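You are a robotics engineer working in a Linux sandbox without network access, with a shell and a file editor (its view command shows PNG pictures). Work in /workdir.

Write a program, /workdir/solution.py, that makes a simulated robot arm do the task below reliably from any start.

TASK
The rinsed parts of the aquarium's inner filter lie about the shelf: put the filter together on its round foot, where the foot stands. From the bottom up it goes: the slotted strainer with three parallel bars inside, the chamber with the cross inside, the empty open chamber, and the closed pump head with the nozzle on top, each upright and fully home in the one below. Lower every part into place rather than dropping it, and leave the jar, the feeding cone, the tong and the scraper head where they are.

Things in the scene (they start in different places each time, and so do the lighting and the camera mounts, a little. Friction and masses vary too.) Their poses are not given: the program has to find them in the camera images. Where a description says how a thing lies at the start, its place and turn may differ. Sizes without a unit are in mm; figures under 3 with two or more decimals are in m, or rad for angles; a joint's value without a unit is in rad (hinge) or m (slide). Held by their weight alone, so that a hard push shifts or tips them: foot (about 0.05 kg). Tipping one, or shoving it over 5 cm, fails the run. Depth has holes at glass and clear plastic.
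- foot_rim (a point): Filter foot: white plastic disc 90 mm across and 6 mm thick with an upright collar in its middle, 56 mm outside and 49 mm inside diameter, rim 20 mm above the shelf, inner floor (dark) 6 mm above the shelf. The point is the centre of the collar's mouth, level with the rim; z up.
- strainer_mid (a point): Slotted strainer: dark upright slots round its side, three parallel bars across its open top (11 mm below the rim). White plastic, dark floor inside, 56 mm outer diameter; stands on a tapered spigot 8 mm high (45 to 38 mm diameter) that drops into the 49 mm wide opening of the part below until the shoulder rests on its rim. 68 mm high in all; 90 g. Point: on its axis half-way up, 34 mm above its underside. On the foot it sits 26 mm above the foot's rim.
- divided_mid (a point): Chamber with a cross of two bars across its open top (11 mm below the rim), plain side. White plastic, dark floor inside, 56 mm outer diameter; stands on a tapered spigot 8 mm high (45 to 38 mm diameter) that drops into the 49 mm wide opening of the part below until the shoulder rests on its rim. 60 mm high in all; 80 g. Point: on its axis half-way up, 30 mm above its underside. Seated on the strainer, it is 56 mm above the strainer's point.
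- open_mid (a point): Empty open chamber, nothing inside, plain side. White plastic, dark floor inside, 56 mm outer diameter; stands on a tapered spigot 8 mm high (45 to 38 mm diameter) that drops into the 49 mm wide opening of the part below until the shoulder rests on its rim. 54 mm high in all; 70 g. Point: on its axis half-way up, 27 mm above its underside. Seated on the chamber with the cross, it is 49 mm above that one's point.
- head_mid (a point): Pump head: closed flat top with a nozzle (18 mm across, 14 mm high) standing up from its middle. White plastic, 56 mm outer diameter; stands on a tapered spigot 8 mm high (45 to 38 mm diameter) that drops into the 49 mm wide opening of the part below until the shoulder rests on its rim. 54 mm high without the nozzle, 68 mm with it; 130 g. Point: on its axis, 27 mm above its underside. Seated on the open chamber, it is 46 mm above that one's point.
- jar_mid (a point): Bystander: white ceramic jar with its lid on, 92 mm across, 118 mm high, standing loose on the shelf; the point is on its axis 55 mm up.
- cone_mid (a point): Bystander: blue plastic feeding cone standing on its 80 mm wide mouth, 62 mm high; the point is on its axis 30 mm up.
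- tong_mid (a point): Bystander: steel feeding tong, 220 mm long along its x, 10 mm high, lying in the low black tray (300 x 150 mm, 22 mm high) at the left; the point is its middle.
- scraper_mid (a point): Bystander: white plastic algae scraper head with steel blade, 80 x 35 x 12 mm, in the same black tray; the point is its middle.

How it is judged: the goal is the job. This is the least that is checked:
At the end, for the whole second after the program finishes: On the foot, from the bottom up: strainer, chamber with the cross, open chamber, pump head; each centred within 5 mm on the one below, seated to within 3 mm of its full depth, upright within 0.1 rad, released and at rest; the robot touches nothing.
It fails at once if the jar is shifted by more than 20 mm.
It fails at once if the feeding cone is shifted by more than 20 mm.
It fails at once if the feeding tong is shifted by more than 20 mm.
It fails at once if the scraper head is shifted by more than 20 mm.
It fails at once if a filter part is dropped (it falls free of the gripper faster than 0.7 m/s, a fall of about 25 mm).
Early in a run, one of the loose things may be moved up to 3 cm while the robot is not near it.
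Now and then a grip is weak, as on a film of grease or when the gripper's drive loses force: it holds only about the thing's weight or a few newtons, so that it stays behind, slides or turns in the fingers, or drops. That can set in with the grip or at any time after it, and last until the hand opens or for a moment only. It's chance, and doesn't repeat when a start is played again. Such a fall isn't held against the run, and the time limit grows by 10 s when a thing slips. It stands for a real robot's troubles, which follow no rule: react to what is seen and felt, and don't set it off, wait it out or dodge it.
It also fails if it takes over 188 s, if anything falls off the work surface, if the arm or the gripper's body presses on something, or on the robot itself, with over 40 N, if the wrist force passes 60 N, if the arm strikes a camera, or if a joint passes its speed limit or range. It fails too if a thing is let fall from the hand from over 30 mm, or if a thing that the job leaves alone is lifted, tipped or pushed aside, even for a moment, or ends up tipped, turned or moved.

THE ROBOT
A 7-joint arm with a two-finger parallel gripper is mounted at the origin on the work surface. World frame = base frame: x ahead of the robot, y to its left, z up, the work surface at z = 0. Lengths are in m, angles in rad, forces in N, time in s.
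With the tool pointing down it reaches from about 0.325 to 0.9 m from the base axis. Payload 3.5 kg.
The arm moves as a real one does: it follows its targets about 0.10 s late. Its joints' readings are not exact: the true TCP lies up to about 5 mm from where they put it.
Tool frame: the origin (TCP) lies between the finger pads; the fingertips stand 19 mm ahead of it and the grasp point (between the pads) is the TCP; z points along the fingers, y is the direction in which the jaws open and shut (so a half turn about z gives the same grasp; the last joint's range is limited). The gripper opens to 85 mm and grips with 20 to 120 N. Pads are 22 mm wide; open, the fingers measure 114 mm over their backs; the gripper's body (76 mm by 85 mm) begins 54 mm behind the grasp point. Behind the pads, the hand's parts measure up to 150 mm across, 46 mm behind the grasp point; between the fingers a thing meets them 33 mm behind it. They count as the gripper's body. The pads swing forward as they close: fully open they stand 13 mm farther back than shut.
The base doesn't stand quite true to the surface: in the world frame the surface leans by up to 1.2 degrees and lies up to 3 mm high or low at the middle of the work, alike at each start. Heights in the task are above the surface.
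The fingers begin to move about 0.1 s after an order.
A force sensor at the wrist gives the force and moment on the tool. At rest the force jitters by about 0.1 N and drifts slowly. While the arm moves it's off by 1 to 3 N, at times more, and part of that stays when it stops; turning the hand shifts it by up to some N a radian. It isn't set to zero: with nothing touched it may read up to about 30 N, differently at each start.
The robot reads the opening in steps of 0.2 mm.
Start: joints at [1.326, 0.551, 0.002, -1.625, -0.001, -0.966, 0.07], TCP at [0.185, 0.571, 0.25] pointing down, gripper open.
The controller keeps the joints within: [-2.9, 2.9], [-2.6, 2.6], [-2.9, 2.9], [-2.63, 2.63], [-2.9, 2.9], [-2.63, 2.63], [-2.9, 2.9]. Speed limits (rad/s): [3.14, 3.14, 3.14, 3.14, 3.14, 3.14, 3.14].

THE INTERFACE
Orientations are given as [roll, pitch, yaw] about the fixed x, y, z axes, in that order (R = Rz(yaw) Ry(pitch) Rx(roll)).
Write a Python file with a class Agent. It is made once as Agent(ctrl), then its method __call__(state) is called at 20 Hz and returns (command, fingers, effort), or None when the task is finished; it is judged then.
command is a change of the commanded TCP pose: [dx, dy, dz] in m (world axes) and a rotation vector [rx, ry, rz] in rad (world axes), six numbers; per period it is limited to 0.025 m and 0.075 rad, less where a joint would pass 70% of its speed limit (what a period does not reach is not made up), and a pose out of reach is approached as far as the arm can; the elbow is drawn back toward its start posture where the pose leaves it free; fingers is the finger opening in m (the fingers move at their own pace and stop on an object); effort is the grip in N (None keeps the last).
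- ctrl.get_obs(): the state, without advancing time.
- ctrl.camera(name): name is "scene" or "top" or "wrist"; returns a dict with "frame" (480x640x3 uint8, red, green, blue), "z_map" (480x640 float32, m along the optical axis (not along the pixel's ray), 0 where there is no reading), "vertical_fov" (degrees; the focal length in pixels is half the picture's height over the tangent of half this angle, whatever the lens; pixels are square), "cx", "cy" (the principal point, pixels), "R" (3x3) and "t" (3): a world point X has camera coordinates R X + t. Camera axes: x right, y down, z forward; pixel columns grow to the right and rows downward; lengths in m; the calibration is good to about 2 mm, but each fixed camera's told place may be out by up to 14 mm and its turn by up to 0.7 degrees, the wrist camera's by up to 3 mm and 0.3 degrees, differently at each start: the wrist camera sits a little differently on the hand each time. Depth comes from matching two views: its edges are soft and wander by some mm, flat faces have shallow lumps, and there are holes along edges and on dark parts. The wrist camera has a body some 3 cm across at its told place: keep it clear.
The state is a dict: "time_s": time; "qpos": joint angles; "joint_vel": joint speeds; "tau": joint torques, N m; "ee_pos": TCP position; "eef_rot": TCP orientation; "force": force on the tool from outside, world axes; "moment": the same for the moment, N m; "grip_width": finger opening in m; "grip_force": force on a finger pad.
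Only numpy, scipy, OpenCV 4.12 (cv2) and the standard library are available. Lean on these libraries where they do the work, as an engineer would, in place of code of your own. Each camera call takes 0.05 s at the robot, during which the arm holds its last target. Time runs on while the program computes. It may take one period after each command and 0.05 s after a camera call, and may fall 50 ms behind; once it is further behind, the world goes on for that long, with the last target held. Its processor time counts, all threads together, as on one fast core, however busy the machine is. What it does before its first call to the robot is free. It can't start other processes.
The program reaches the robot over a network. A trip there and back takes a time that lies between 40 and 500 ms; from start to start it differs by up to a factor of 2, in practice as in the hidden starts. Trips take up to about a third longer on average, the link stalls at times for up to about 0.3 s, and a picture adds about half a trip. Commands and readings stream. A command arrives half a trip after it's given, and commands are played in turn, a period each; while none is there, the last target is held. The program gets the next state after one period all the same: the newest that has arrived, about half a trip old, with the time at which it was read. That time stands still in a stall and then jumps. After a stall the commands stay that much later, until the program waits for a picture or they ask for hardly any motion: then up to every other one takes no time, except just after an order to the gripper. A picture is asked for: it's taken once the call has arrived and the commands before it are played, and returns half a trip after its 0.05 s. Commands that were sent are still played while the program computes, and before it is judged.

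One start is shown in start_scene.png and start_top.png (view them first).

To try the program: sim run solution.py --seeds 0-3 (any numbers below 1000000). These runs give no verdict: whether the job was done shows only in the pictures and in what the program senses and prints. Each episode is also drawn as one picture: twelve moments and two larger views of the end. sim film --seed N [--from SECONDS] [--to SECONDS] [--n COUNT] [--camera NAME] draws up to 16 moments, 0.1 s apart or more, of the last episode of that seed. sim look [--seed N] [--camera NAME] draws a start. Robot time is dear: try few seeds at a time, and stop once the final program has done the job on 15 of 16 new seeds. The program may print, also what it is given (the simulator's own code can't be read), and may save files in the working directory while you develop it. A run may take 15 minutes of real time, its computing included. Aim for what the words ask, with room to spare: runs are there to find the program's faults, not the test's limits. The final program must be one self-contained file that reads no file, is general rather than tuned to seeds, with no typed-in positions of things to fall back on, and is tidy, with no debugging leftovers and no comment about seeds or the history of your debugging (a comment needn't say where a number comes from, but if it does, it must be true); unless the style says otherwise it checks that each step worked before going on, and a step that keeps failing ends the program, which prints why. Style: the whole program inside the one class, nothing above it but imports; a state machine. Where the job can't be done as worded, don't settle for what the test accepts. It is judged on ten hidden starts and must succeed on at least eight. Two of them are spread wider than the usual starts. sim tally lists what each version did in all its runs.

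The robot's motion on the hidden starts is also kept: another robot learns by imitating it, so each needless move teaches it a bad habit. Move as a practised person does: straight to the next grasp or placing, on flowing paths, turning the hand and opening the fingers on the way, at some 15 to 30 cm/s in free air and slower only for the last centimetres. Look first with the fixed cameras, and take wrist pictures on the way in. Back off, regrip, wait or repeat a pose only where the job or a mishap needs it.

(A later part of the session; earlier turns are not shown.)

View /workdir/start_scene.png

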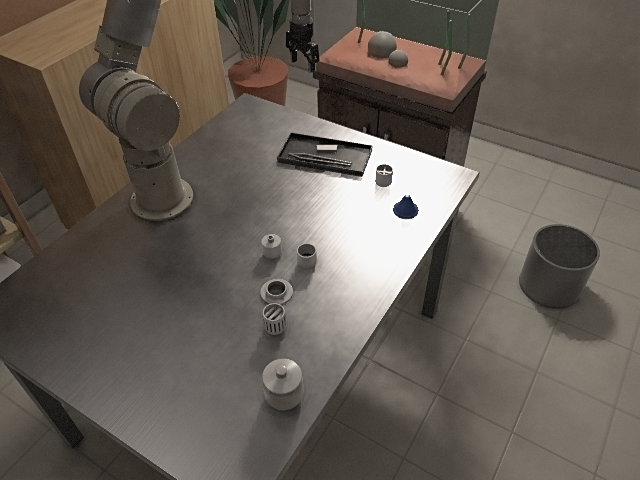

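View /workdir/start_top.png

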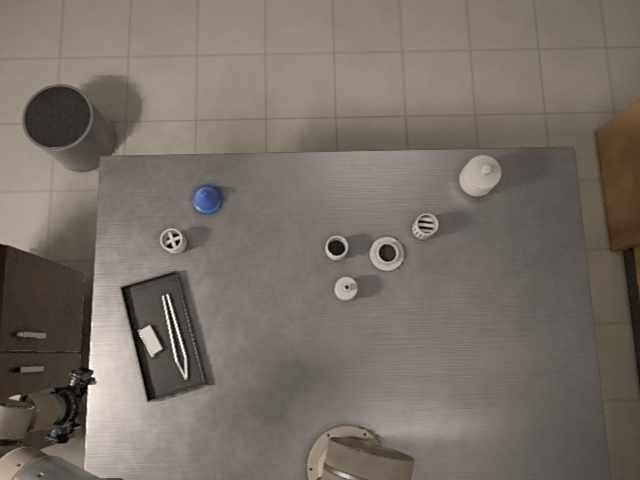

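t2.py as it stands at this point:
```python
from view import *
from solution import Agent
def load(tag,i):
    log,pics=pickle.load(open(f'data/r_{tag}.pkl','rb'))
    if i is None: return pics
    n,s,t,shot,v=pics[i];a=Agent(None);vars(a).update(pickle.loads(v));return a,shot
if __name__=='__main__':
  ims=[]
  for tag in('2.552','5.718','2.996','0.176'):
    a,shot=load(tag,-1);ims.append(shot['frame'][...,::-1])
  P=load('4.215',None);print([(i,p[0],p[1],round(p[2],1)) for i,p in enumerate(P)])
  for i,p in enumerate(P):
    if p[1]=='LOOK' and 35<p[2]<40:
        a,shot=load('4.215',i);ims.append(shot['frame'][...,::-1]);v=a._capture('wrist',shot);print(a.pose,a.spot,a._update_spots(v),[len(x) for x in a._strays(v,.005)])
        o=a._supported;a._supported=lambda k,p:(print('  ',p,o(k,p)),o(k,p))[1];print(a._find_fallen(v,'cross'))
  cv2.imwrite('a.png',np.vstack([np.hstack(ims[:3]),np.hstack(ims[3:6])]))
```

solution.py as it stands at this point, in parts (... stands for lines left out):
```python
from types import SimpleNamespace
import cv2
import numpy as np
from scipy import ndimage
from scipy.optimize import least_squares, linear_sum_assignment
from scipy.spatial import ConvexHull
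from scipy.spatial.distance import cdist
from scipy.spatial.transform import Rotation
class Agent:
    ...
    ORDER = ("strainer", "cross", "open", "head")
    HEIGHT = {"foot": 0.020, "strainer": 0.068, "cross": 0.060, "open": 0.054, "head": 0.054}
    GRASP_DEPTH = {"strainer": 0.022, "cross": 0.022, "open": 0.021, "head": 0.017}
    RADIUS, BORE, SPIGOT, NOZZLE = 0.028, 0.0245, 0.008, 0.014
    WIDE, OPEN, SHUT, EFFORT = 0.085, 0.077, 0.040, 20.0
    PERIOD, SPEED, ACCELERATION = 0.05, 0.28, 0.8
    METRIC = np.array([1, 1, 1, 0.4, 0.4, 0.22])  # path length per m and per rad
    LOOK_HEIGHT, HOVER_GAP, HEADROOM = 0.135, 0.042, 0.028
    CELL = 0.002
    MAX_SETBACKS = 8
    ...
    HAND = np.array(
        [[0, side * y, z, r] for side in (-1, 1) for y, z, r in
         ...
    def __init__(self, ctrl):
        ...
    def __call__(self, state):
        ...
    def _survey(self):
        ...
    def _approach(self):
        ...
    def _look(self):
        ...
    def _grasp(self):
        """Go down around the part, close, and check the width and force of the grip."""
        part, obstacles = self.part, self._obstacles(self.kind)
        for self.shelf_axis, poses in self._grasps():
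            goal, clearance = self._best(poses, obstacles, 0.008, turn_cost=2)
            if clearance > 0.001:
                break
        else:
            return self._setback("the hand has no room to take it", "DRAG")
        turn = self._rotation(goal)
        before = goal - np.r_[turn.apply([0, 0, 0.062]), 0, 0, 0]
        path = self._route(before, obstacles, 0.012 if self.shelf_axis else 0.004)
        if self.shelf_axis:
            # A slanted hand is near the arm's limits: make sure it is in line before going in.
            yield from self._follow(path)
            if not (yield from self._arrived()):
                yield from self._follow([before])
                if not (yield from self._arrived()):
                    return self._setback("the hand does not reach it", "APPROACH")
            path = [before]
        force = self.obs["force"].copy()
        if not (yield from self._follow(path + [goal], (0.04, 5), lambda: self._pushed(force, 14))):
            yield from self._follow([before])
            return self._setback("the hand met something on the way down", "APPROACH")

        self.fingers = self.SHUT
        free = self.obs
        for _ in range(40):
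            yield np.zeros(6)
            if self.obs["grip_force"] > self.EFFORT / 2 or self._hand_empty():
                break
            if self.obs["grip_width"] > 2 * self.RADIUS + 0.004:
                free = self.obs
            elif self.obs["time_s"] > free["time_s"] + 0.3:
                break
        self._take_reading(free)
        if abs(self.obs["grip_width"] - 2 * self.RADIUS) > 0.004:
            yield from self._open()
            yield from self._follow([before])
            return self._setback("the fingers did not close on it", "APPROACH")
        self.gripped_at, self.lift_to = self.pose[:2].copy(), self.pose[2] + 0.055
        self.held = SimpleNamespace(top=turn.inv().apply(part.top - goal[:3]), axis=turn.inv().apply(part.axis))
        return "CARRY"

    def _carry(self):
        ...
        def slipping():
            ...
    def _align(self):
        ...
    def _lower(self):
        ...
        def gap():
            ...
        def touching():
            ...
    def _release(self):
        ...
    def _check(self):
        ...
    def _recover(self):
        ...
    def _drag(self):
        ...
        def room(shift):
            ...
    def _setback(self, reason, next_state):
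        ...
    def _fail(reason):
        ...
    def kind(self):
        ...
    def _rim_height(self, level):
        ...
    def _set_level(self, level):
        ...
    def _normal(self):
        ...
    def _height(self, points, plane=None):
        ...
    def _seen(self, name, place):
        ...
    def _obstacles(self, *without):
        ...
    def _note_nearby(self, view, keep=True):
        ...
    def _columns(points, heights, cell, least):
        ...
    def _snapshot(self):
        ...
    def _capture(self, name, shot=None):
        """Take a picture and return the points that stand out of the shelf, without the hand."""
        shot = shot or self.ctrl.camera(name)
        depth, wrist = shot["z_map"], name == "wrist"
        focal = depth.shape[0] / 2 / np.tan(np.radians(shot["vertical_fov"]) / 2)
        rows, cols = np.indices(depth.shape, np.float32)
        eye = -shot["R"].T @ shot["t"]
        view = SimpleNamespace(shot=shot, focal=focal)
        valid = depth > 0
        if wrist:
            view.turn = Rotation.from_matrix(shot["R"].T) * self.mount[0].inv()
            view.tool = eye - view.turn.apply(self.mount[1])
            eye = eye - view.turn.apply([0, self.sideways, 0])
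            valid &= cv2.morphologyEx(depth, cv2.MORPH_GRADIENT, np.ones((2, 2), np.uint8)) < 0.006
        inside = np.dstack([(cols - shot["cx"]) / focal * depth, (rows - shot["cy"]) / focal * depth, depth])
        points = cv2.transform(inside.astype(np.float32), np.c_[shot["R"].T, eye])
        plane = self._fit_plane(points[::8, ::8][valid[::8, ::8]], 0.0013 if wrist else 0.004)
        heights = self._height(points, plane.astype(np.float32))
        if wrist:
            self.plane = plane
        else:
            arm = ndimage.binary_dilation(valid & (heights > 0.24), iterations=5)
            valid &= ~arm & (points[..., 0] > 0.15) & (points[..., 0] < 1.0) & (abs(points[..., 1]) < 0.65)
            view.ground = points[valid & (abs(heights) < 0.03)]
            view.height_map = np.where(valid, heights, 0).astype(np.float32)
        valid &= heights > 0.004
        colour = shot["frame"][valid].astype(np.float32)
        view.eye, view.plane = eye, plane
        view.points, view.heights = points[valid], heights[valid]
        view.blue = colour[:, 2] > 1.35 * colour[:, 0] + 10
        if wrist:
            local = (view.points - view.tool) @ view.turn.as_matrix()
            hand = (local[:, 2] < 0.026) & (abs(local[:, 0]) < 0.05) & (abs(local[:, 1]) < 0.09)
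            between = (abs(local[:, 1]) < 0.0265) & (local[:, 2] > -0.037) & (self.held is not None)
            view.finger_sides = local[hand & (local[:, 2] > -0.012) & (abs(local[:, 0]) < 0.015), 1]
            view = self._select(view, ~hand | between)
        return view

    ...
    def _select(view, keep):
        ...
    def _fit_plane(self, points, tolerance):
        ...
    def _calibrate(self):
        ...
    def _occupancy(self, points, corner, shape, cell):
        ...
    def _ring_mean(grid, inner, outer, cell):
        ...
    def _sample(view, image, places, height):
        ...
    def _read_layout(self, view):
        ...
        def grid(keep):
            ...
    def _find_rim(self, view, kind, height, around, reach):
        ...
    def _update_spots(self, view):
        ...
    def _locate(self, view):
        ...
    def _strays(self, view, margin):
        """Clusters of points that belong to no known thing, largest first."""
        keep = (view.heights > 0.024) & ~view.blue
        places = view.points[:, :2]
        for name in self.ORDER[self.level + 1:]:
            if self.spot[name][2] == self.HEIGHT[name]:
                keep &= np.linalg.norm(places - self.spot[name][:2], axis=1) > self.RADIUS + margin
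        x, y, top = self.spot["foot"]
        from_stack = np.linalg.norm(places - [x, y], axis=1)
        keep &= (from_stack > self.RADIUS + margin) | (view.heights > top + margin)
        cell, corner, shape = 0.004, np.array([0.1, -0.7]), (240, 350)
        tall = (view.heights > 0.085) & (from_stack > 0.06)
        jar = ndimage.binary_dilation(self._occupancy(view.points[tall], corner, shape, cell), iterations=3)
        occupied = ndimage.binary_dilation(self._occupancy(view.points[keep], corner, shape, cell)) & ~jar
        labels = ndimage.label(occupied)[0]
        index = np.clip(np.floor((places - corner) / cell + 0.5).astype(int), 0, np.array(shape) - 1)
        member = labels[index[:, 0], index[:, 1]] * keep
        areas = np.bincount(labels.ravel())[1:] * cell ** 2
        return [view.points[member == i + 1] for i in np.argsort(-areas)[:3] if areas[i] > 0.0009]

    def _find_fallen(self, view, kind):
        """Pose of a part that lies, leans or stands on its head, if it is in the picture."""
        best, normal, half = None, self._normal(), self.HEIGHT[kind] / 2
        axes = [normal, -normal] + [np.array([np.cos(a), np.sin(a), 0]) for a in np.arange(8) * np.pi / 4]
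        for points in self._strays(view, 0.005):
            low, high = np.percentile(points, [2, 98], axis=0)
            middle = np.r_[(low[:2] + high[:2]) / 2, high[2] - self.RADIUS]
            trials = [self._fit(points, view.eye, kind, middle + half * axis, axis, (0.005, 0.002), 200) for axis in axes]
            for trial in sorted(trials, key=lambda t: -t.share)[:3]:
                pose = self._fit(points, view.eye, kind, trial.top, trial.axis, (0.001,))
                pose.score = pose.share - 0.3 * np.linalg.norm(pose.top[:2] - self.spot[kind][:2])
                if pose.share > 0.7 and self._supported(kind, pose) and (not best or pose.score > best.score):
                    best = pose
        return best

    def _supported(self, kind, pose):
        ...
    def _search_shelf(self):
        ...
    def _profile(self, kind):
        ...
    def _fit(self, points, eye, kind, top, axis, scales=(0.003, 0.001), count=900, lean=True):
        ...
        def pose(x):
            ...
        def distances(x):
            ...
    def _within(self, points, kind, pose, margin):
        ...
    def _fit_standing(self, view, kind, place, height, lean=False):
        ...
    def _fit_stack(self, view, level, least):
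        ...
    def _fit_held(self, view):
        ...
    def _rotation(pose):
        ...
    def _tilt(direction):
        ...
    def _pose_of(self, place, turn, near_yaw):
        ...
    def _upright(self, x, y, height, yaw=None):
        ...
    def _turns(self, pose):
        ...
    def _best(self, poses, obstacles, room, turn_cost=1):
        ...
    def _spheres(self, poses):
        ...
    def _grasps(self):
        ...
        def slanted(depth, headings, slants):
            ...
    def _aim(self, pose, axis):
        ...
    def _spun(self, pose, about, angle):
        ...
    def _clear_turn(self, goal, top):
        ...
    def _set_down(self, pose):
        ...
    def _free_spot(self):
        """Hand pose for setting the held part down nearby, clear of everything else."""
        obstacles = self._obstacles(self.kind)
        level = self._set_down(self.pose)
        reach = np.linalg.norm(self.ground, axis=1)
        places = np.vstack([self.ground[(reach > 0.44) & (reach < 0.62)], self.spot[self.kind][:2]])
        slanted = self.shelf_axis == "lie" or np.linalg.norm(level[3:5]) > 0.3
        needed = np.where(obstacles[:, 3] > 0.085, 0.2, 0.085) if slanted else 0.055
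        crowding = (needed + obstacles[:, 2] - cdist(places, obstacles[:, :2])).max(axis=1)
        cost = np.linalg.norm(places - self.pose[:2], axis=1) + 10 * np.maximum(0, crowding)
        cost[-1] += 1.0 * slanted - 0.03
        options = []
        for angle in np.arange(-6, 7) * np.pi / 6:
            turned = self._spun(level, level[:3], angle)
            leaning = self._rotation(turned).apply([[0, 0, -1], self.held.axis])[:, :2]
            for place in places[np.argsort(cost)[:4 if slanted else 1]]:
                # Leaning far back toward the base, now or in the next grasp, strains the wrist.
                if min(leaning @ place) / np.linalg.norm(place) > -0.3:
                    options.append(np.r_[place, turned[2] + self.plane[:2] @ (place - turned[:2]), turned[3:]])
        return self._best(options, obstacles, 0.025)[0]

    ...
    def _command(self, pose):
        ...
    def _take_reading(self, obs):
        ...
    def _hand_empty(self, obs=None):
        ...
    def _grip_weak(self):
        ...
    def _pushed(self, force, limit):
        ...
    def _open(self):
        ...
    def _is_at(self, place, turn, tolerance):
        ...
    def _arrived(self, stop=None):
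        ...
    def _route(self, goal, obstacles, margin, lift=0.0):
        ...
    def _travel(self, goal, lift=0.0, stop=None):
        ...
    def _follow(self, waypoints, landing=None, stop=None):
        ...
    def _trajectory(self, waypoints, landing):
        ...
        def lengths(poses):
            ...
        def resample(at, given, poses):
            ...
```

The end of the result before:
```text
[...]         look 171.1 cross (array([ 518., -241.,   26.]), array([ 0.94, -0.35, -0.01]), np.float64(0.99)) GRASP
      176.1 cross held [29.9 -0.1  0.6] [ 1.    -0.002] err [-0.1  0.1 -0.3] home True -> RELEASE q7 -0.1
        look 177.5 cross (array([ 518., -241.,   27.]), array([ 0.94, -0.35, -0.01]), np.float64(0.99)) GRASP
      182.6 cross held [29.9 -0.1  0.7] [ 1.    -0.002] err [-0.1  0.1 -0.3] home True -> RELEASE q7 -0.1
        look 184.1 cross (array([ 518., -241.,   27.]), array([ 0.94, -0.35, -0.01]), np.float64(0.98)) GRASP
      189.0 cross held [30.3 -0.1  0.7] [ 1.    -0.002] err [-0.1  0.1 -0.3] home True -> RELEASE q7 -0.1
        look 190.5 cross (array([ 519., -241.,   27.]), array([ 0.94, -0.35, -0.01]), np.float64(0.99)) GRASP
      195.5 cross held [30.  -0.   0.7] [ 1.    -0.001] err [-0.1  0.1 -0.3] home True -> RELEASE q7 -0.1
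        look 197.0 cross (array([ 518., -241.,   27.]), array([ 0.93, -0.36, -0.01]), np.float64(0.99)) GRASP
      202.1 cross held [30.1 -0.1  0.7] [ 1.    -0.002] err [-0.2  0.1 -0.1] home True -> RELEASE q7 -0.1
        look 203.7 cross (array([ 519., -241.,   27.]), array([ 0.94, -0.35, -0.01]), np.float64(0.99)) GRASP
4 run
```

```bash
cd /workdir; sim film --seed 6 --from 41 --to 45.5 --n 12 --camera scene; cat > t4.py <<'E'
from t2 import *
P=load('5.718',None);I=[i for i,p in enumerate(P) if p[2]>41];print([(i,P[i][0],P[i][1],round(P[i][2],1)) for i in I])
cv2.imwrite('a.png',np.vstack([np.hstack([P[i][3]['frame'][...,::-1] for i in I[k:k+3]]) for k in(0,3)]))
E
python3 t4.py
```

View /workdir/a.png

```text
picture: /workdir/pics/part_1_6.png
[(14, 'wrist', 'ALIGN', 41.7), (15, 'wrist', 'CHECK', 42.6), (16, 'wrist', 'LOOK', 44.4), (17, 'scene', 'LOOK', 44.4), (18, 'wrist', 'LOOK', 48.4), (19, 'wrist', 'LOOK', 49.7), (20, 'wrist', 'LOOK', 50.8), (21, 'scene', 'LOOK', 50.8), (22, 'wrist', 'LOOK', 55.1), (23, 'scene', 'LOOK', 55.1), (24, 'wrist', 'LOOK', 59.1), (25, 'wrist', 'LOOK', 60.0), (26, 'scene', 'LOOK', 60.0)]
```

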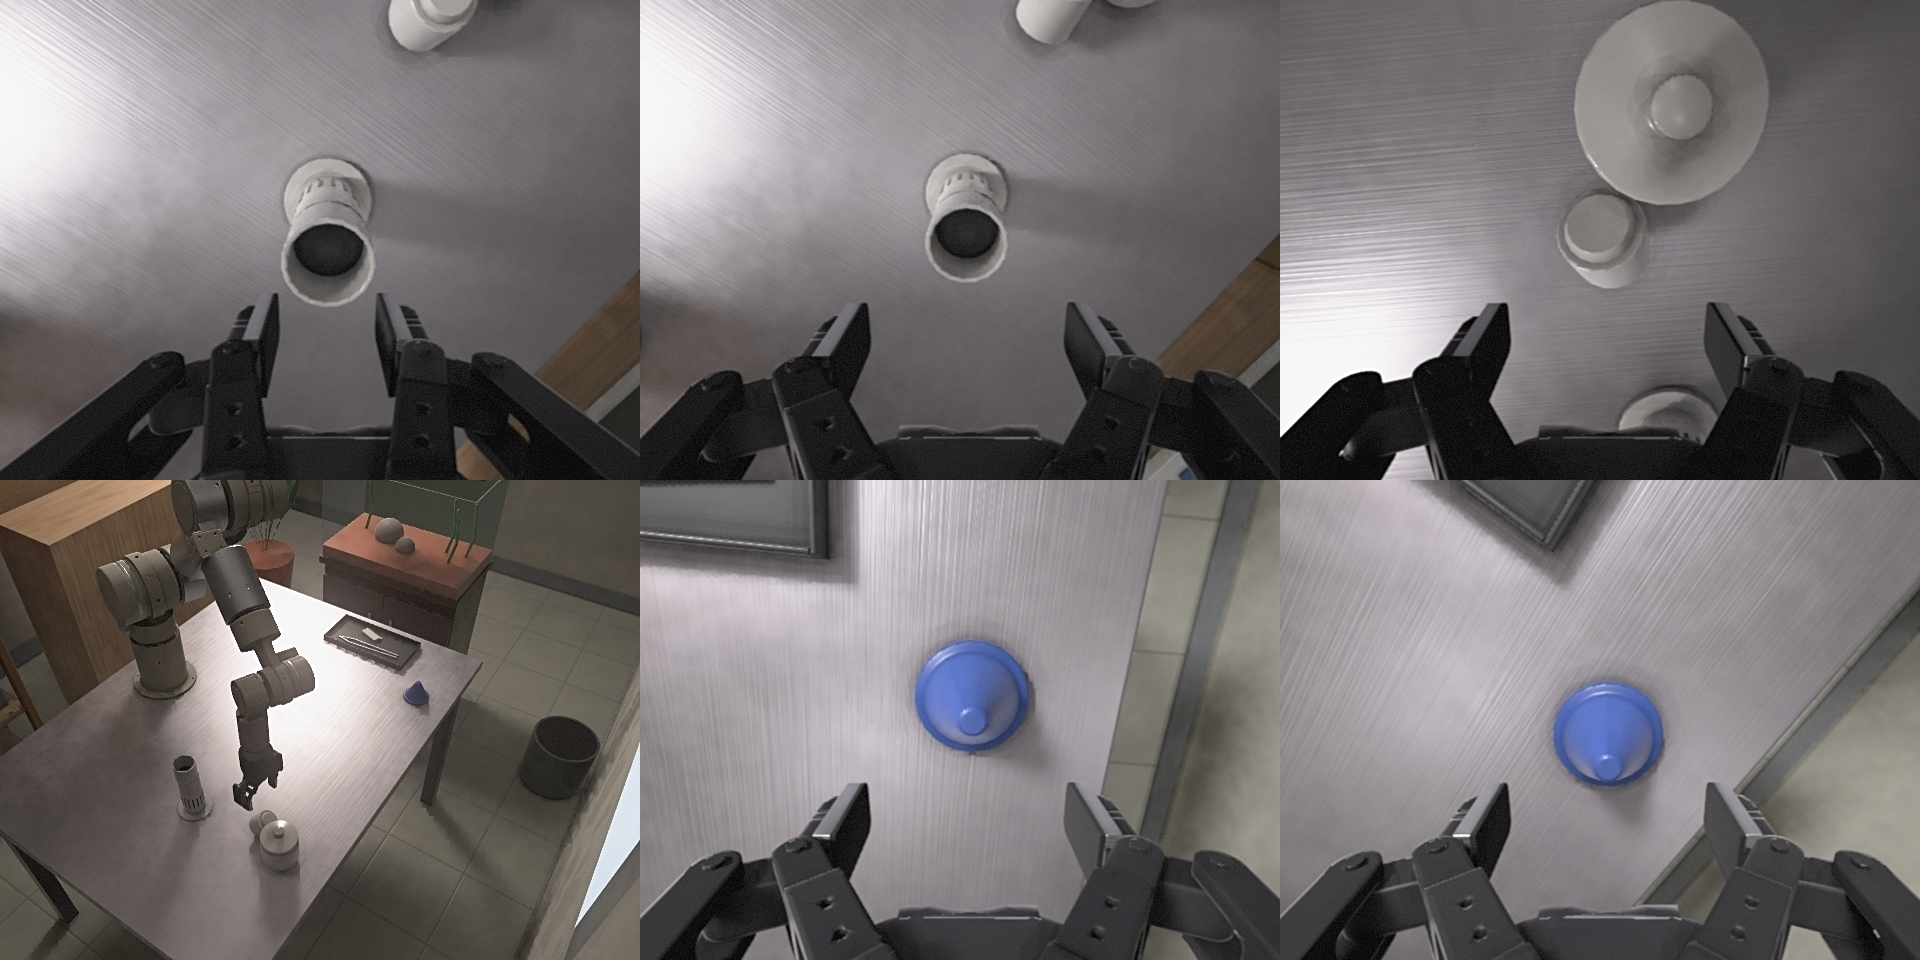

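```bash
cd /workdir; python3 - <<'E'
s=open('solution.py').read()
def rep(a,b,n=1):
    global s
    assert s.count(a)==n,(s.count(a),a)
    s=s.replace(a,b)
rep('''        colour = shot["frame"][valid].astype(np.float32)
''','''        blue = shot["frame"][..., 2] > np.float32(1.35) * shot["frame"][..., 0] + 10
''')
rep('''view.blue = colour[:, 2] > 1.35 * colour[:, 0] + 10''','''view.blue = cv2.dilate(cv2.medianBlur(blue.astype(np.uint8), 5), np.ones((7, 7), np.uint8))[valid] > 0''')
rep("tall = (view.heights > 0.085)","tall = (view.heights > 0.09)")
rep("if pose.share > 0.7 and self._supported","if pose.share > 0.84 and self._supported")
rep('''axis=turn.inv().apply(part.axis))
        return "CARRY"''','''axis=turn.inv().apply(part.axis))
        return self._setback("it has to be set right on the shelf first", "CARRY") if self.shelf_axis else "CARRY"''')
rep('''        needed = np.where(obstacles[:, 3] > 0.085, 0.2, 0.085) if slanted else 0.055''','''        needed = np.interp(obstacles[:, 3], [0.03, 0.06, 0.12], [0.08, 0.13, 0.2]) if slanted else 0.055''')
rep('''            leaning = self._rotation(turned).apply([[0, 0, -1], self.held.axis])[:, :2]
            for place in places[np.argsort(cost)[:4 if slanted else 1]]:
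                # Leaning far back toward the base, now or in the next grasp, strains the wrist.
                if min(leaning @ place) / np.linalg.norm(place) > -0.3:''','''            leaning = self._rotation(turned).apply([[0, 0, -1], self.held.axis])[:, :2]
            for place in places[np.argsort(cost)[:4 if slanted else 1]]:
                # The arm slants the hand best sideways or outward, now and in the next grasp.
                hand, part = leaning @ place / np.linalg.norm(place)
                if hand > -0.3 and -0.3 < part < 0.7:''')
rep("areas[i] > 0.0009]","areas[i] > 0.0009 and np.sum(member == i + 1) > 40]")
open('solution.py','w').write(s)
E
cat > rare.py <<'E'

_Drop=Agent
DROP=()
class Agent(_Drop):
    fake=0; blocked=0; moved=0; faking=False
    def _locate(s,view):
        p=super()._locate(view)
        s.faking=s.level==1 and s.fake<1 and p is not None
        if s.faking:
            s.fake+=1
            p=SimpleNamespace(top=p.top-p.axis*s.HEIGHT[s.kind],axis=-p.axis,share=1.)
        return p
    def _fit_held(s,view): return None if s.faking else super()._fit_held(view)
    def _grasps(s):
        if abs(s.part.axis[2])<.3 and not s.blocked: s.blocked=1; return []
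        return super()._grasps()
    def _carry(s):
        if s.level==0 and not s.moved:
            s.moved=1; y=s.pose[5]; s.spot['foot'][:2]+=.04*np.array([np.cos(y),np.sin(y)]); print('  foot belief shifted')
        return (yield from super()._carry())
    def _approach(s):
        if s.level==3 and s.moved==1:
            s.moved=2; s.surveyed.pop('head',None); s.spot['head'][:2]=[.42,-.3*np.sign(s.spot['head'][1])]; print('  head belief moved')
        return (yield from super()._approach())
E
cat solution.py devtail.py droptail.py > drop.py; cat drop.py rare.py > flip.py
sim run flip.py --seeds 20-21 | grep -v "drawn\|forces";  sim run drop.py --seeds 5,8 | grep -v "drawn\|ALIGN (arr\|forces" | cut -c1-150
```

```text
seed 20: ran (66.63 s, 0.5 s of it while the program computed)
  printed:
        look 4.5 strainer (array([ 350., -365.,   66.]), array([-0.  , -0.01,  1.  ]), np.float64(0.94)) GRASP
      foot belief shifted
        stack 0 ALIGN None
    strainer: the foot is hidden
        stack 0 ALIGN (array([417.6, 271.8]), 'dh', np.float64(0.2), np.float64(0.94), array([-0., -0.]))
      11.9 strainer held [ -0.9   0.  -21.2] [-0.006  0.002] err [-0.3  0.2 -0.3] home True -> RELEASE q7 0.1
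        look 14.6 cross (array([629.,  37.,   2.]), array([ 0.  ,  0.01, -1.  ]), 1.0) GRASP
    cross: it has to be set right on the shelf first
      WEAK 18.15 CARRY 11.387712908908725 0.056727
      22.2 cross held [28.5 -0.3 28. ] [ 0.713 -0.006] err [-0.5 -0.3  1.9] home True -> RELEASE q7 -2.1
        look 24.9 cross (array([596., 147.,  30.]), array([ 0.19, -0.98, -0.01]), np.float64(0.99)) GRASP
    cross: the hand has no room to take it
        look 29.6 cross (array([583., 213.,  30.]), array([ 0.19, -0.98, -0.03]), np.float64(0.98)) GRASP
    cross: it has to be set right on the shelf first
      39.4 cross held [-11.1  -0.  -12.9] [-0.72 -0.  ] err [-0.2  0.4 -0.5] home True -> RELEASE q7 -0.7
        look 41.9 cross (array([590., 191.,  63.]), array([-0.  , -0.01,  1.  ]), np.float64(0.94)) GRASP
        stack 1 ALIGN (array([417.2, 271.5]), 'dh', np.float64(0.1), np.float64(0.85), array([0., 0.]))
      46.6 cross held [ -0.5  -0.  -20.8] [ 0.003 -0.002] err [-0.2  0.1 -0.2] home True -> RELEASE q7 -1.0
        look 49.2 open (array([611., -33.,  55.]), array([-0.  , -0.01,  1.  ]), np.float64(0.97)) GRASP
        stack 2 ALIGN (array([417. , 271.1]), 'dh', np.float64(0.2), np.float64(0.91), array([-0., -0.]))
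      54.5 open held [  0.5  -0.1 -21.1] [ 0.    -0.002] err [-0.1  0.1 -0.1] home True -> RELEASE q7 -0.7
      head belief moved
    head: it is not where it was expected
        look 55.7 head None APPROACH
        look 58.4 head (array([ 476., -137.,   54.]), array([-0.  , -0.01,  1.  ]), np.float64(0.96)) GRASP
        stack 3 ALIGN (array([417.3, 270.7]), 'dh', np.float64(0.2), np.float64(0.92), array([-0., -0.]))
      63.8 head held [  0.4  -0.2 -16.4] [-0.002 -0.003] err [-0.2  0.1 -0. ] home True -> RELEASE q7 -0.5
        stack 4 CHECK (array([417.1, 270.3]), 'dh', np.float64(0.3), np.float64(0.96), array([-0.002, -0.002]))
    The filter is assembled.
    APP0.0 GRA4.5 CAR6.3 ALI9.3 LOW10.1 REL11.9 APP12.3 GRA14.6 CAR17.9 LOW20.8 REL22.2 APP23.2 DRA24.9 APP29.1 GRA29.6 CAR33.6 LOW36.5 REL39.4 APP40.3 GRA41.9 CAR43.6 LOW45.0 REL46.6 APP46.9 GRA49.2 CAR50.8 LOW52.9 REL54.5 APP54.9 GRA58.4 CAR60.0 LOW62.2 REL63.8 CHE64.2 DON64.9
    tag 11.970 DONE
seed 21: ran (75.83 s, 0.91 s of it while the program computed)
  printed:
        look 4.3 strainer (array([ 684., -157.,   69.]), array([-0.01, -0.01,  1.  ]), np.float64(0.94)) GRASP
      foot belief shifted
        stack 0 ALIGN None
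    strainer: the foot is hidden
        stack 0 ALIGN (array([416.4, 371.6]), 'dh', np.float64(0.1), np.float64(0.92), array([0., 0.]))
      12.3 strainer held [ -0.5  -0.  -21.1] [-0.006  0.001] err [-0.3  0.1 -1. ] home True -> RELEASE q7 -0.3
        look 15.0 cross (array([635., 142.,   3.]), array([ 0.01,  0.01, -1.  ]), 1.0) GRASP
    cross: it has to be set right on the shelf first
      25.2 cross held [-27.9   0.1  28.6] [-0.698  0.001] err [-0.3  0.5 -2.2] home True -> RELEASE q7 -0.6
        look 27.9 cross (array([589., 192.,  31.]), array([-0.,  1., -0.]), np.float64(0.98)) GRASP
    cross: the hand has no room to take it
        look 32.8 cross (array([590., 261.,  31.]), array([ 0.,  1., -0.]), np.float64(0.98)) GRASP
    cross: it has to be set right on the shelf first
      WEAK 41.66 LOWER 7.691771392710507 0.056918
      41.8 cross held [13.6  0.1 -9.2] [0.709 0.011] err [0.4 0.8 2.7] home False -> RELEASE q7 -2.0
        look 44.4 cross (array([570., 237.,  64.]), array([-0.01, -0.01,  1.  ]), np.float64(0.95)) GRASP
        stack 1 ALIGN (array([416.1, 371.5]), 'dh', np.float64(-0.3), np.float64(0.82), array([-0., -0.]))
      49.7 cross held [ -0.9  -0.1 -21.1] [ 0.004 -0.   ] err [-0.4  0.1 -0.5] home True -> RELEASE q7 -0.8
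        look 53.7 open (array([ 377., -409.,   53.]), array([-0.01, -0.  ,  1.  ]), np.float64(0.96)) GRASP
        stack 2 ALIGN (array([416.8, 370.4]), 'dh', np.float64(-0.4), np.float64(0.9), array([0., 0.]))
      60.9 open held [  0.4   0.  -20.3] [0.003 0.002] err [-0.2  0.3 -0.4] home True -> RELEASE q7 0.2
      head belief moved
    head: it is not where it was expected
        look 63.6 head None APPROACH
        look 66.4 head (array([533., -71.,  55.]), array([-0.  , -0.01,  1.  ]), np.float64(0.97)) GRASP
        stack 3 ALIGN (array([416.8, 369.5]), 'dh', np.float64(-0.4), np.float64(0.92), array([-0., -0.]))
      72.8 head held [ -0.5  -0.  -16.1] [-0.    -0.002] err [-0.3 -0.3 -0.7] home True -> RELEASE q7 1.3
        stack 4 CHECK (array([417., 369.]), 'dh', np.float64(-0.7), np.float64(0.96), array([-0.003,  0.   ]))
    The filter is assembled.
    APP0.0 GRA4.3 CAR6.2 ALI9.0 LOW10.0 REL12.3 APP12.8 GRA15.0 CAR18.6 LOW21.5 REL25.2 APP26.2 DRA27.9 APP32.3 GRA32.8 CAR37.1 LOW40.0 REL41.8 APP42.8 GRA44.4 CAR46.3 LOW47.7 REL49.7 APP50.1 GRA53.7 CAR55.6 LOW59.1 REL60.9 APP61.3 GRA66.4 CAR68.2 LOW70.6 REL72.8 CHE73.2 DON73.9
    tag 6.779 DONE
2 run
seed 5: stopped at 96.77 s: the program stopped with an error, or used up its computing time (96.77 s, 2.44 s of it while the program computed)
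  printed:
    Traceback (most recent call last):
      File "/workdir/drop.py", line 1072, in __call__
        r=super().__call__(st)
      File "/workdir/drop.py", line 1061, in __call__
        _pk.dump((s.log,s.pics),open(f'/workdir/data/r_{tag}.pkl','wb'))
        ~~~~~~~~^^^^^^^^^^^^^^^^^^^^^^^^^^^^^^^^^^^^^^^^^^^^^^^^^^^^^^^^
    OSError: [Errno 27] File too large
        look 2.9 strainer (array([548., 273.,  69.]), array([-0.  , -0.01,  1.  ]), np.float64(0.95)) GRASP
      FORCED DROP 6.1167 [ 0.60185644 -0.04002526  0.13166151]
      WEAK 6.47 CARRY 4.176095144357532 0.056536
    strainer: it slipped out of the hand
        look 7.3 strainer (array([517., -52.,  26.]), array([-0.91,  0.41,  0.  ]), np.float64(0.99)) GRASP
    strainer: it has to be set right on the shelf first
      15.0 strainer held [-32.8  -0.1   0.6] [-1.    -0.001] err [-0.2 -0.   0.4] home True -> RELEASE q7 1.5
        look 17.0 strainer (array([488., 164.,  27.]), array([-0.11,  0.99, -0.  ]), np.float64(0.98)) GRASP
    strainer: it has to be set right on the shelf first
      26.4 strainer held [-9.  -0.4 -8.7] [-0.708 -0.023] err [-0.1 -0.3 -0.3] home True -> RELEASE q7 0.7
        look 29.2 strainer (array([491., 150.,  68.]), array([-0.01, -0.01,  1.  ]), np.float64(0.94)) GRASP
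      34.9 strainer held [ -0.5   0.1 -21.1] [0.001 0.002] err [-0.  -0.2 -0.1] home True -> RELEASE q7 0.7
        look 37.1 cross (array([496., -29.,  58.]), array([-0.01, -0.01,  1.  ]), np.float64(0.95)) GRASP
      FORCED DROP 39.725 [ 0.57138711 -0.10887262  0.14300715]
      WEAK 40.08 CARRY 0.0 0.062075000000000005
    cross: it slipped out of the hand
        stack 1 CHECK (array([ 645. , -185.8]), 'dh', np.float64(0.2), np.float64(0.9), array([0.   , 0.001]))
    cross: it is not seated on the stack
        look 42.5 cross (array([ 583., -117.,   57.]), array([-0.01, -0.01,  1.  ]), np.float64(0.96)) GRASP
      47.1 cross held [ -0.6  -0.  -21.7] [0.    0.002] err [-0.1 -0.4  0.1] home True -> RELEASE q7 0.7
        look 49.2 open (array([ 470., -171.,   51.]), array([-0.01, -0.01,  1.  ]), np.float64(0.97)) GRASP
      FORCED DROP 51.7583 [ 0.5579714  -0.17853814  0.19275266]
      WEAK 51.96 CARRY 8.044888778968016 0.054435000000000004
      WEAK 52.11 CARRY 0.0 0.059019
    open: it slipped out of the hand
        stack 2 CHECK (array([ 645.1, -187. ]), 'dh', np.float64(0.4), np.float64(0.93), array([-0.004,  0.001]))
    open: it is not seated on the stack
        look 54.8 open (array([ 469., -187.,   -3.]), array([ 0.01,  0.  , -1.  ]), np.float64(0.98)) GRASP
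    open: it has to be set right on the shelf first
      63.9 open held [22.8 -0.2 26.7] [ 0.705 -0.006] err [-0.1  0.4  0.4] home True -> RELEASE q7 1.8
        look 66.7 open (array([ 407., -207.,   24.]), array([ 0.01, -1.  , -0.02]), np.float64(0.98)) GRASP
    open: it has to be set right on the shelf first
      WEAK 70.37 CARRY 4.0718061360530555 0.057109
      75.6 open held [13.1  0.  -9.5] [0.713 0.003] err [-0.1  0.2 -0. ] home True -> RELEASE q7 1.8
        look 78.2 open (array([ 411., -174.,   51.]), array([-0.01, -0.01,  1.  ]), np.float64(0.98)) GRASP
      83.4 open held [  0.7   0.  -20.6] [0.001 0.001] err [-0.2 -0.7  0.2] home True -> RELEASE q7 1.4
        look 86.1 head (array([662., 140.,  54.]), array([-0.01, -0.01,  1.  ]), np.float64(0.96)) GRASP
      FORCED DROP 89.1667 [ 0.65060242 -0.06394346  0.22605213]
      WEAK 89.58 CARRY 0.0 0.059019
    head: it slipped out of the hand
        stack 3 CHECK (array([ 644.8, -188.7]), 'dh', np.float64(0.6), np.float64(0.96), array([-0.007, -0.002]))
    head: it is not seated on the stack
        look 92.8 head (array([ 565., -167.,   25.]), array([-0.76, -0.65, -0.01]), np.float64(0.96)) GRASP
    head: the hand has no room to take it
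        look 93.8 head (array([ 565., -166.,   25.]), array([-0.76, -0.65, -0.01]), np.float64(0.98)) GRASP
    head: the hand has no room to take it
        look 94.3 head (array([ 565., -167.,   25.]), array([-0.75, -0.66, -0.02]), np.float64(0.97)) GRASP
    head: the hand has no room to take it
        look 94.7 head (array([ 565., -167.,   25.]), array([-0.75, -0.66, -0.02]), np.float64(0.98)) GRASP
    head: the hand has no room to take it
        look 95.3 head (array([ 565., -167.,   25.]), array([-0.75, -0.66, -0.02]), np.float64(0.97)) GRASP
    head: the hand has no room to take it
        look 95.9 head (array([ 565., -167.,   25.]), array([-0.76, -0.65, -0.02]), np.float64(0.97)) GRASP
    head: the hand has no room to take it
        look 96.3 head (array([ 565., -167.,   25.]), array([-0.76, -0.65, -0.02]), np.float64(0.98)) GRASP
    Stopped: head: too many tries, in the last one the hand has no room to take it.
    APP0.0 GRA2.9 CAR4.6 REC6.7 APP6.8 GRA7.3 CAR10.9 LOW12.9 REL15.0 APP16.1 GRA17.0 CAR20.7 LOW23.7 REL26.4 APP27.4 GRA29.2 CAR31.0 LOW32.9 REL34.9 
    tag 2.552 FAILED
seed 8: stopped at 124.69 s: the program stopped with an error, or used up its computing time (124.69 s, 1.92 s of it while the program computed)
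  printed:
    Traceback (most recent call last):
      File "/workdir/drop.py", line 1072, in __call__
        r=super().__call__(st)
      File "/workdir/drop.py", line 1061, in __call__
        _pk.dump((s.log,s.pics),open(f'/workdir/data/r_{tag}.pkl','wb'))
        ~~~~~~~~^^^^^^^^^^^^^^^^^^^^^^^^^^^^^^^^^^^^^^^^^^^^^^^^^^^^^^^^
    OSError: [Errno 27] File too large
        look 2.2 strainer (array([488., 364.,  72.]), array([-0.01, -0.01,  1.  ]), np.float64(0.94)) GRASP
      FORCED DROP 5.5917 [0.48297027 0.05601434 0.11448295]
      WEAK 5.89 CARRY 0.0 0.060929000000000004
    strainer: it slipped out of the hand
        look 6.6 strainer (array([397.,  41.,  29.]), array([-0.99,  0.16, -0.01]), np.float64(0.98)) APPROACH
        look 7.8 strainer (array([397.,  42.,  29.]), array([-0.99,  0.16, -0.02]), np.float64(0.99)) GRASP
    strainer: it has to be set right on the shelf first
      14.7 strainer held [-34.3   0.2   0.3] [-1.     0.006] err [-0.1 -0.1  0.1] home True -> RELEASE q7 0.9
        look 16.3 strainer (array([438.,  62.,  29.]), array([-0.35,  0.94, -0.  ]), np.float64(0.98)) GRASP
    strainer: it has to be set right on the shelf first
      25.1 strainer held [-13.5  -0.   -8.6] [-0.709 -0.011] err [-0.2 -0.2 -0.5] home True -> RELEASE q7 0.6
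        look 27.6 strainer (array([449.,  35.,  69.]), array([-0.  , -0.01,  1.  ]), np.float64(0.96)) GRASP
      32.3 strainer held [ -0.7  -0.  -21.1] [-0.001 -0.001] err [-0.3  0.3 -0.5] home True -> RELEASE q7 1.0
        look 34.1 cross (array([ 359., -292.,   59.]), array([-0.  , -0.01,  1.  ]), np.float64(0.94)) GRASP
      FORCED DROP 36.6167 [ 0.42573151 -0.17918426  0.14631994]
      WEAK 36.92 CARRY 0.0 0.061502
    cross: it slipped out of the hand
        stack 1 CHECK (array([479.6, -89.9]), 'dh', np.float64(-0.0), np.float64(0.88), array([-0.003,  0.003]))
    cross: it is not seated on the stack
    cross: it is not where it was expected
        look 38.9 cross None APPROACH
        look 40.6 cross (array([ 523., -295.,   26.]), array([ 1.  , -0.03, -0.01]), np.float64(0.98)) GRASP
    cross: it has to be set right on the shelf first
      WEAK 44.08 CARRY 11.604635808616877 0.056536
      46.9 cross held [29.3 -0.1  2.8] [ 1.    -0.001] err [-0.4  0.3 -0.4] home True -> RELEASE q7 -0.9
        look 48.4 cross (array([ 497., -317.,   26.]), array([ 0.88,  0.48, -0.  ]), np.float64(0.98)) GRASP
    cross: it has to be set right on the shelf first
      58.5 cross held [-13.6   0.  -10.1] [-0.71  -0.003] err [-0.5  0.  -0.5] home True -> RELEASE q7 0.7
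        look 61.1 cross (array([ 471., -327.,   58.]), array([-0.  , -0.01,  1.  ]), np.float64(0.95)) GRASP
      65.8 cross held [ -0.3   0.1 -21.2] [0.003 0.003] err [-0.1  0.1 -0.2] home True -> RELEASE q7 1.2
        look 67.6 open (array([645.,  11.,  55.]), array([-0.  , -0.01,  1.  ]), np.float64(0.97)) GRASP
      FORCED DROP 70.1 [ 0.55339627 -0.04516563  0.1957531 ]
      WEAK 70.4 CARRY 0.0 0.060356
    open: it slipped out of the hand
        stack 2 CHECK (array([477.8, -91.8]), 'dh', np.float64(0.1), np.float64(0.94), array([-0.003, -0.002]))
    open: it is not seated on the stack
        look 73.0 open (array([638.,  -1.,  28.]), array([ 0.89,  0.45, -0.01]), np.float64(0.99)) GRASP
    open: it has to be set right on the shelf first
      81.8 open held [10.  -0.1 -9.7] [ 0.71  -0.005] err [-0.1  0.1 -0.2] home True -> RELEASE q7 -2.1
        look 84.4 open (array([590., 132.,  56.]), array([-0.01, -0.01,  1.  ]), np.float64(0.98)) GRASP
      89.3 open held [  0.2  -0.  -21.1] [ 0.001 -0.001] err [-0.1  0.  -0.2] home True -> RELEASE q7 -1.4
        look 92.5 head (array([ 607., -233.,   53.]), array([-0.  , -0.01,  1.  ]), np.float64(0.97)) GRASP
      FORCED DROP 94.8917 [ 0.56551306 -0.18884209  0.18900672]
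      WEAK 95.19 CARRY 0.0 0.06112
    head: it slipped out of the hand
        stack 3 CHECK (array([477.6, -92.9]), 'dh', np.float64(0.2), np.float64(0.97), array([-0.003,  0.001]))
    head: it is not seated on the stack
        look 98.1 head (array([706., -97.,  28.]), array([-0.94, -0.35, -0.01]), np.float64(0.97)) GRASP
    head: it has to be set right on the shelf first
      105.3 head held [-28.    0.    0.9] [-1.  0.] err [-0.5 -0.1 -0.1] home True -> RELEASE q7 1.3
        look 106.9 head (array([600., 116.,  30.]), array([-0.36,  0.93,  0.01]), np.float64(0.99)) GRASP
    head: it has to be set right on the shelf first
      115.7 head held [-13.    0.  -10.1] [-0.701 -0.002] err [ 0.  -0.5 -0. ] home True -> RELEASE q7 0.9
        look 118.3 head (array([609.,  93.,  56.]), array([-0.  , -0.01,  1.  ]), np.float64(0.97)) GRASP
      123.4 head held [ -0.6  -0.  -16. ] [-0.001  0.002] err [-0.2 -0.  -0.2] home True -> RELEASE q7 1.0
        stack 4 CHECK (array([477.1, -92.8]), 'dh', np.float64(0.2), np.float64(0.96), array([-0.003, -0.   ]))
    The filter is assembled.
    APP0.0 GRA2.2 CAR4.1 REC6.1 APP6.2 GRA7.8 CAR10.9 LOW12.5 REL14.7 APP15.7 GRA16.3 CAR19.9 LOW22.8 REL25.1 APP26.1 GRA27.6 CAR29.4 LOW30.5 REL32.3 
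    tag 0.176 DONE
2 run
```

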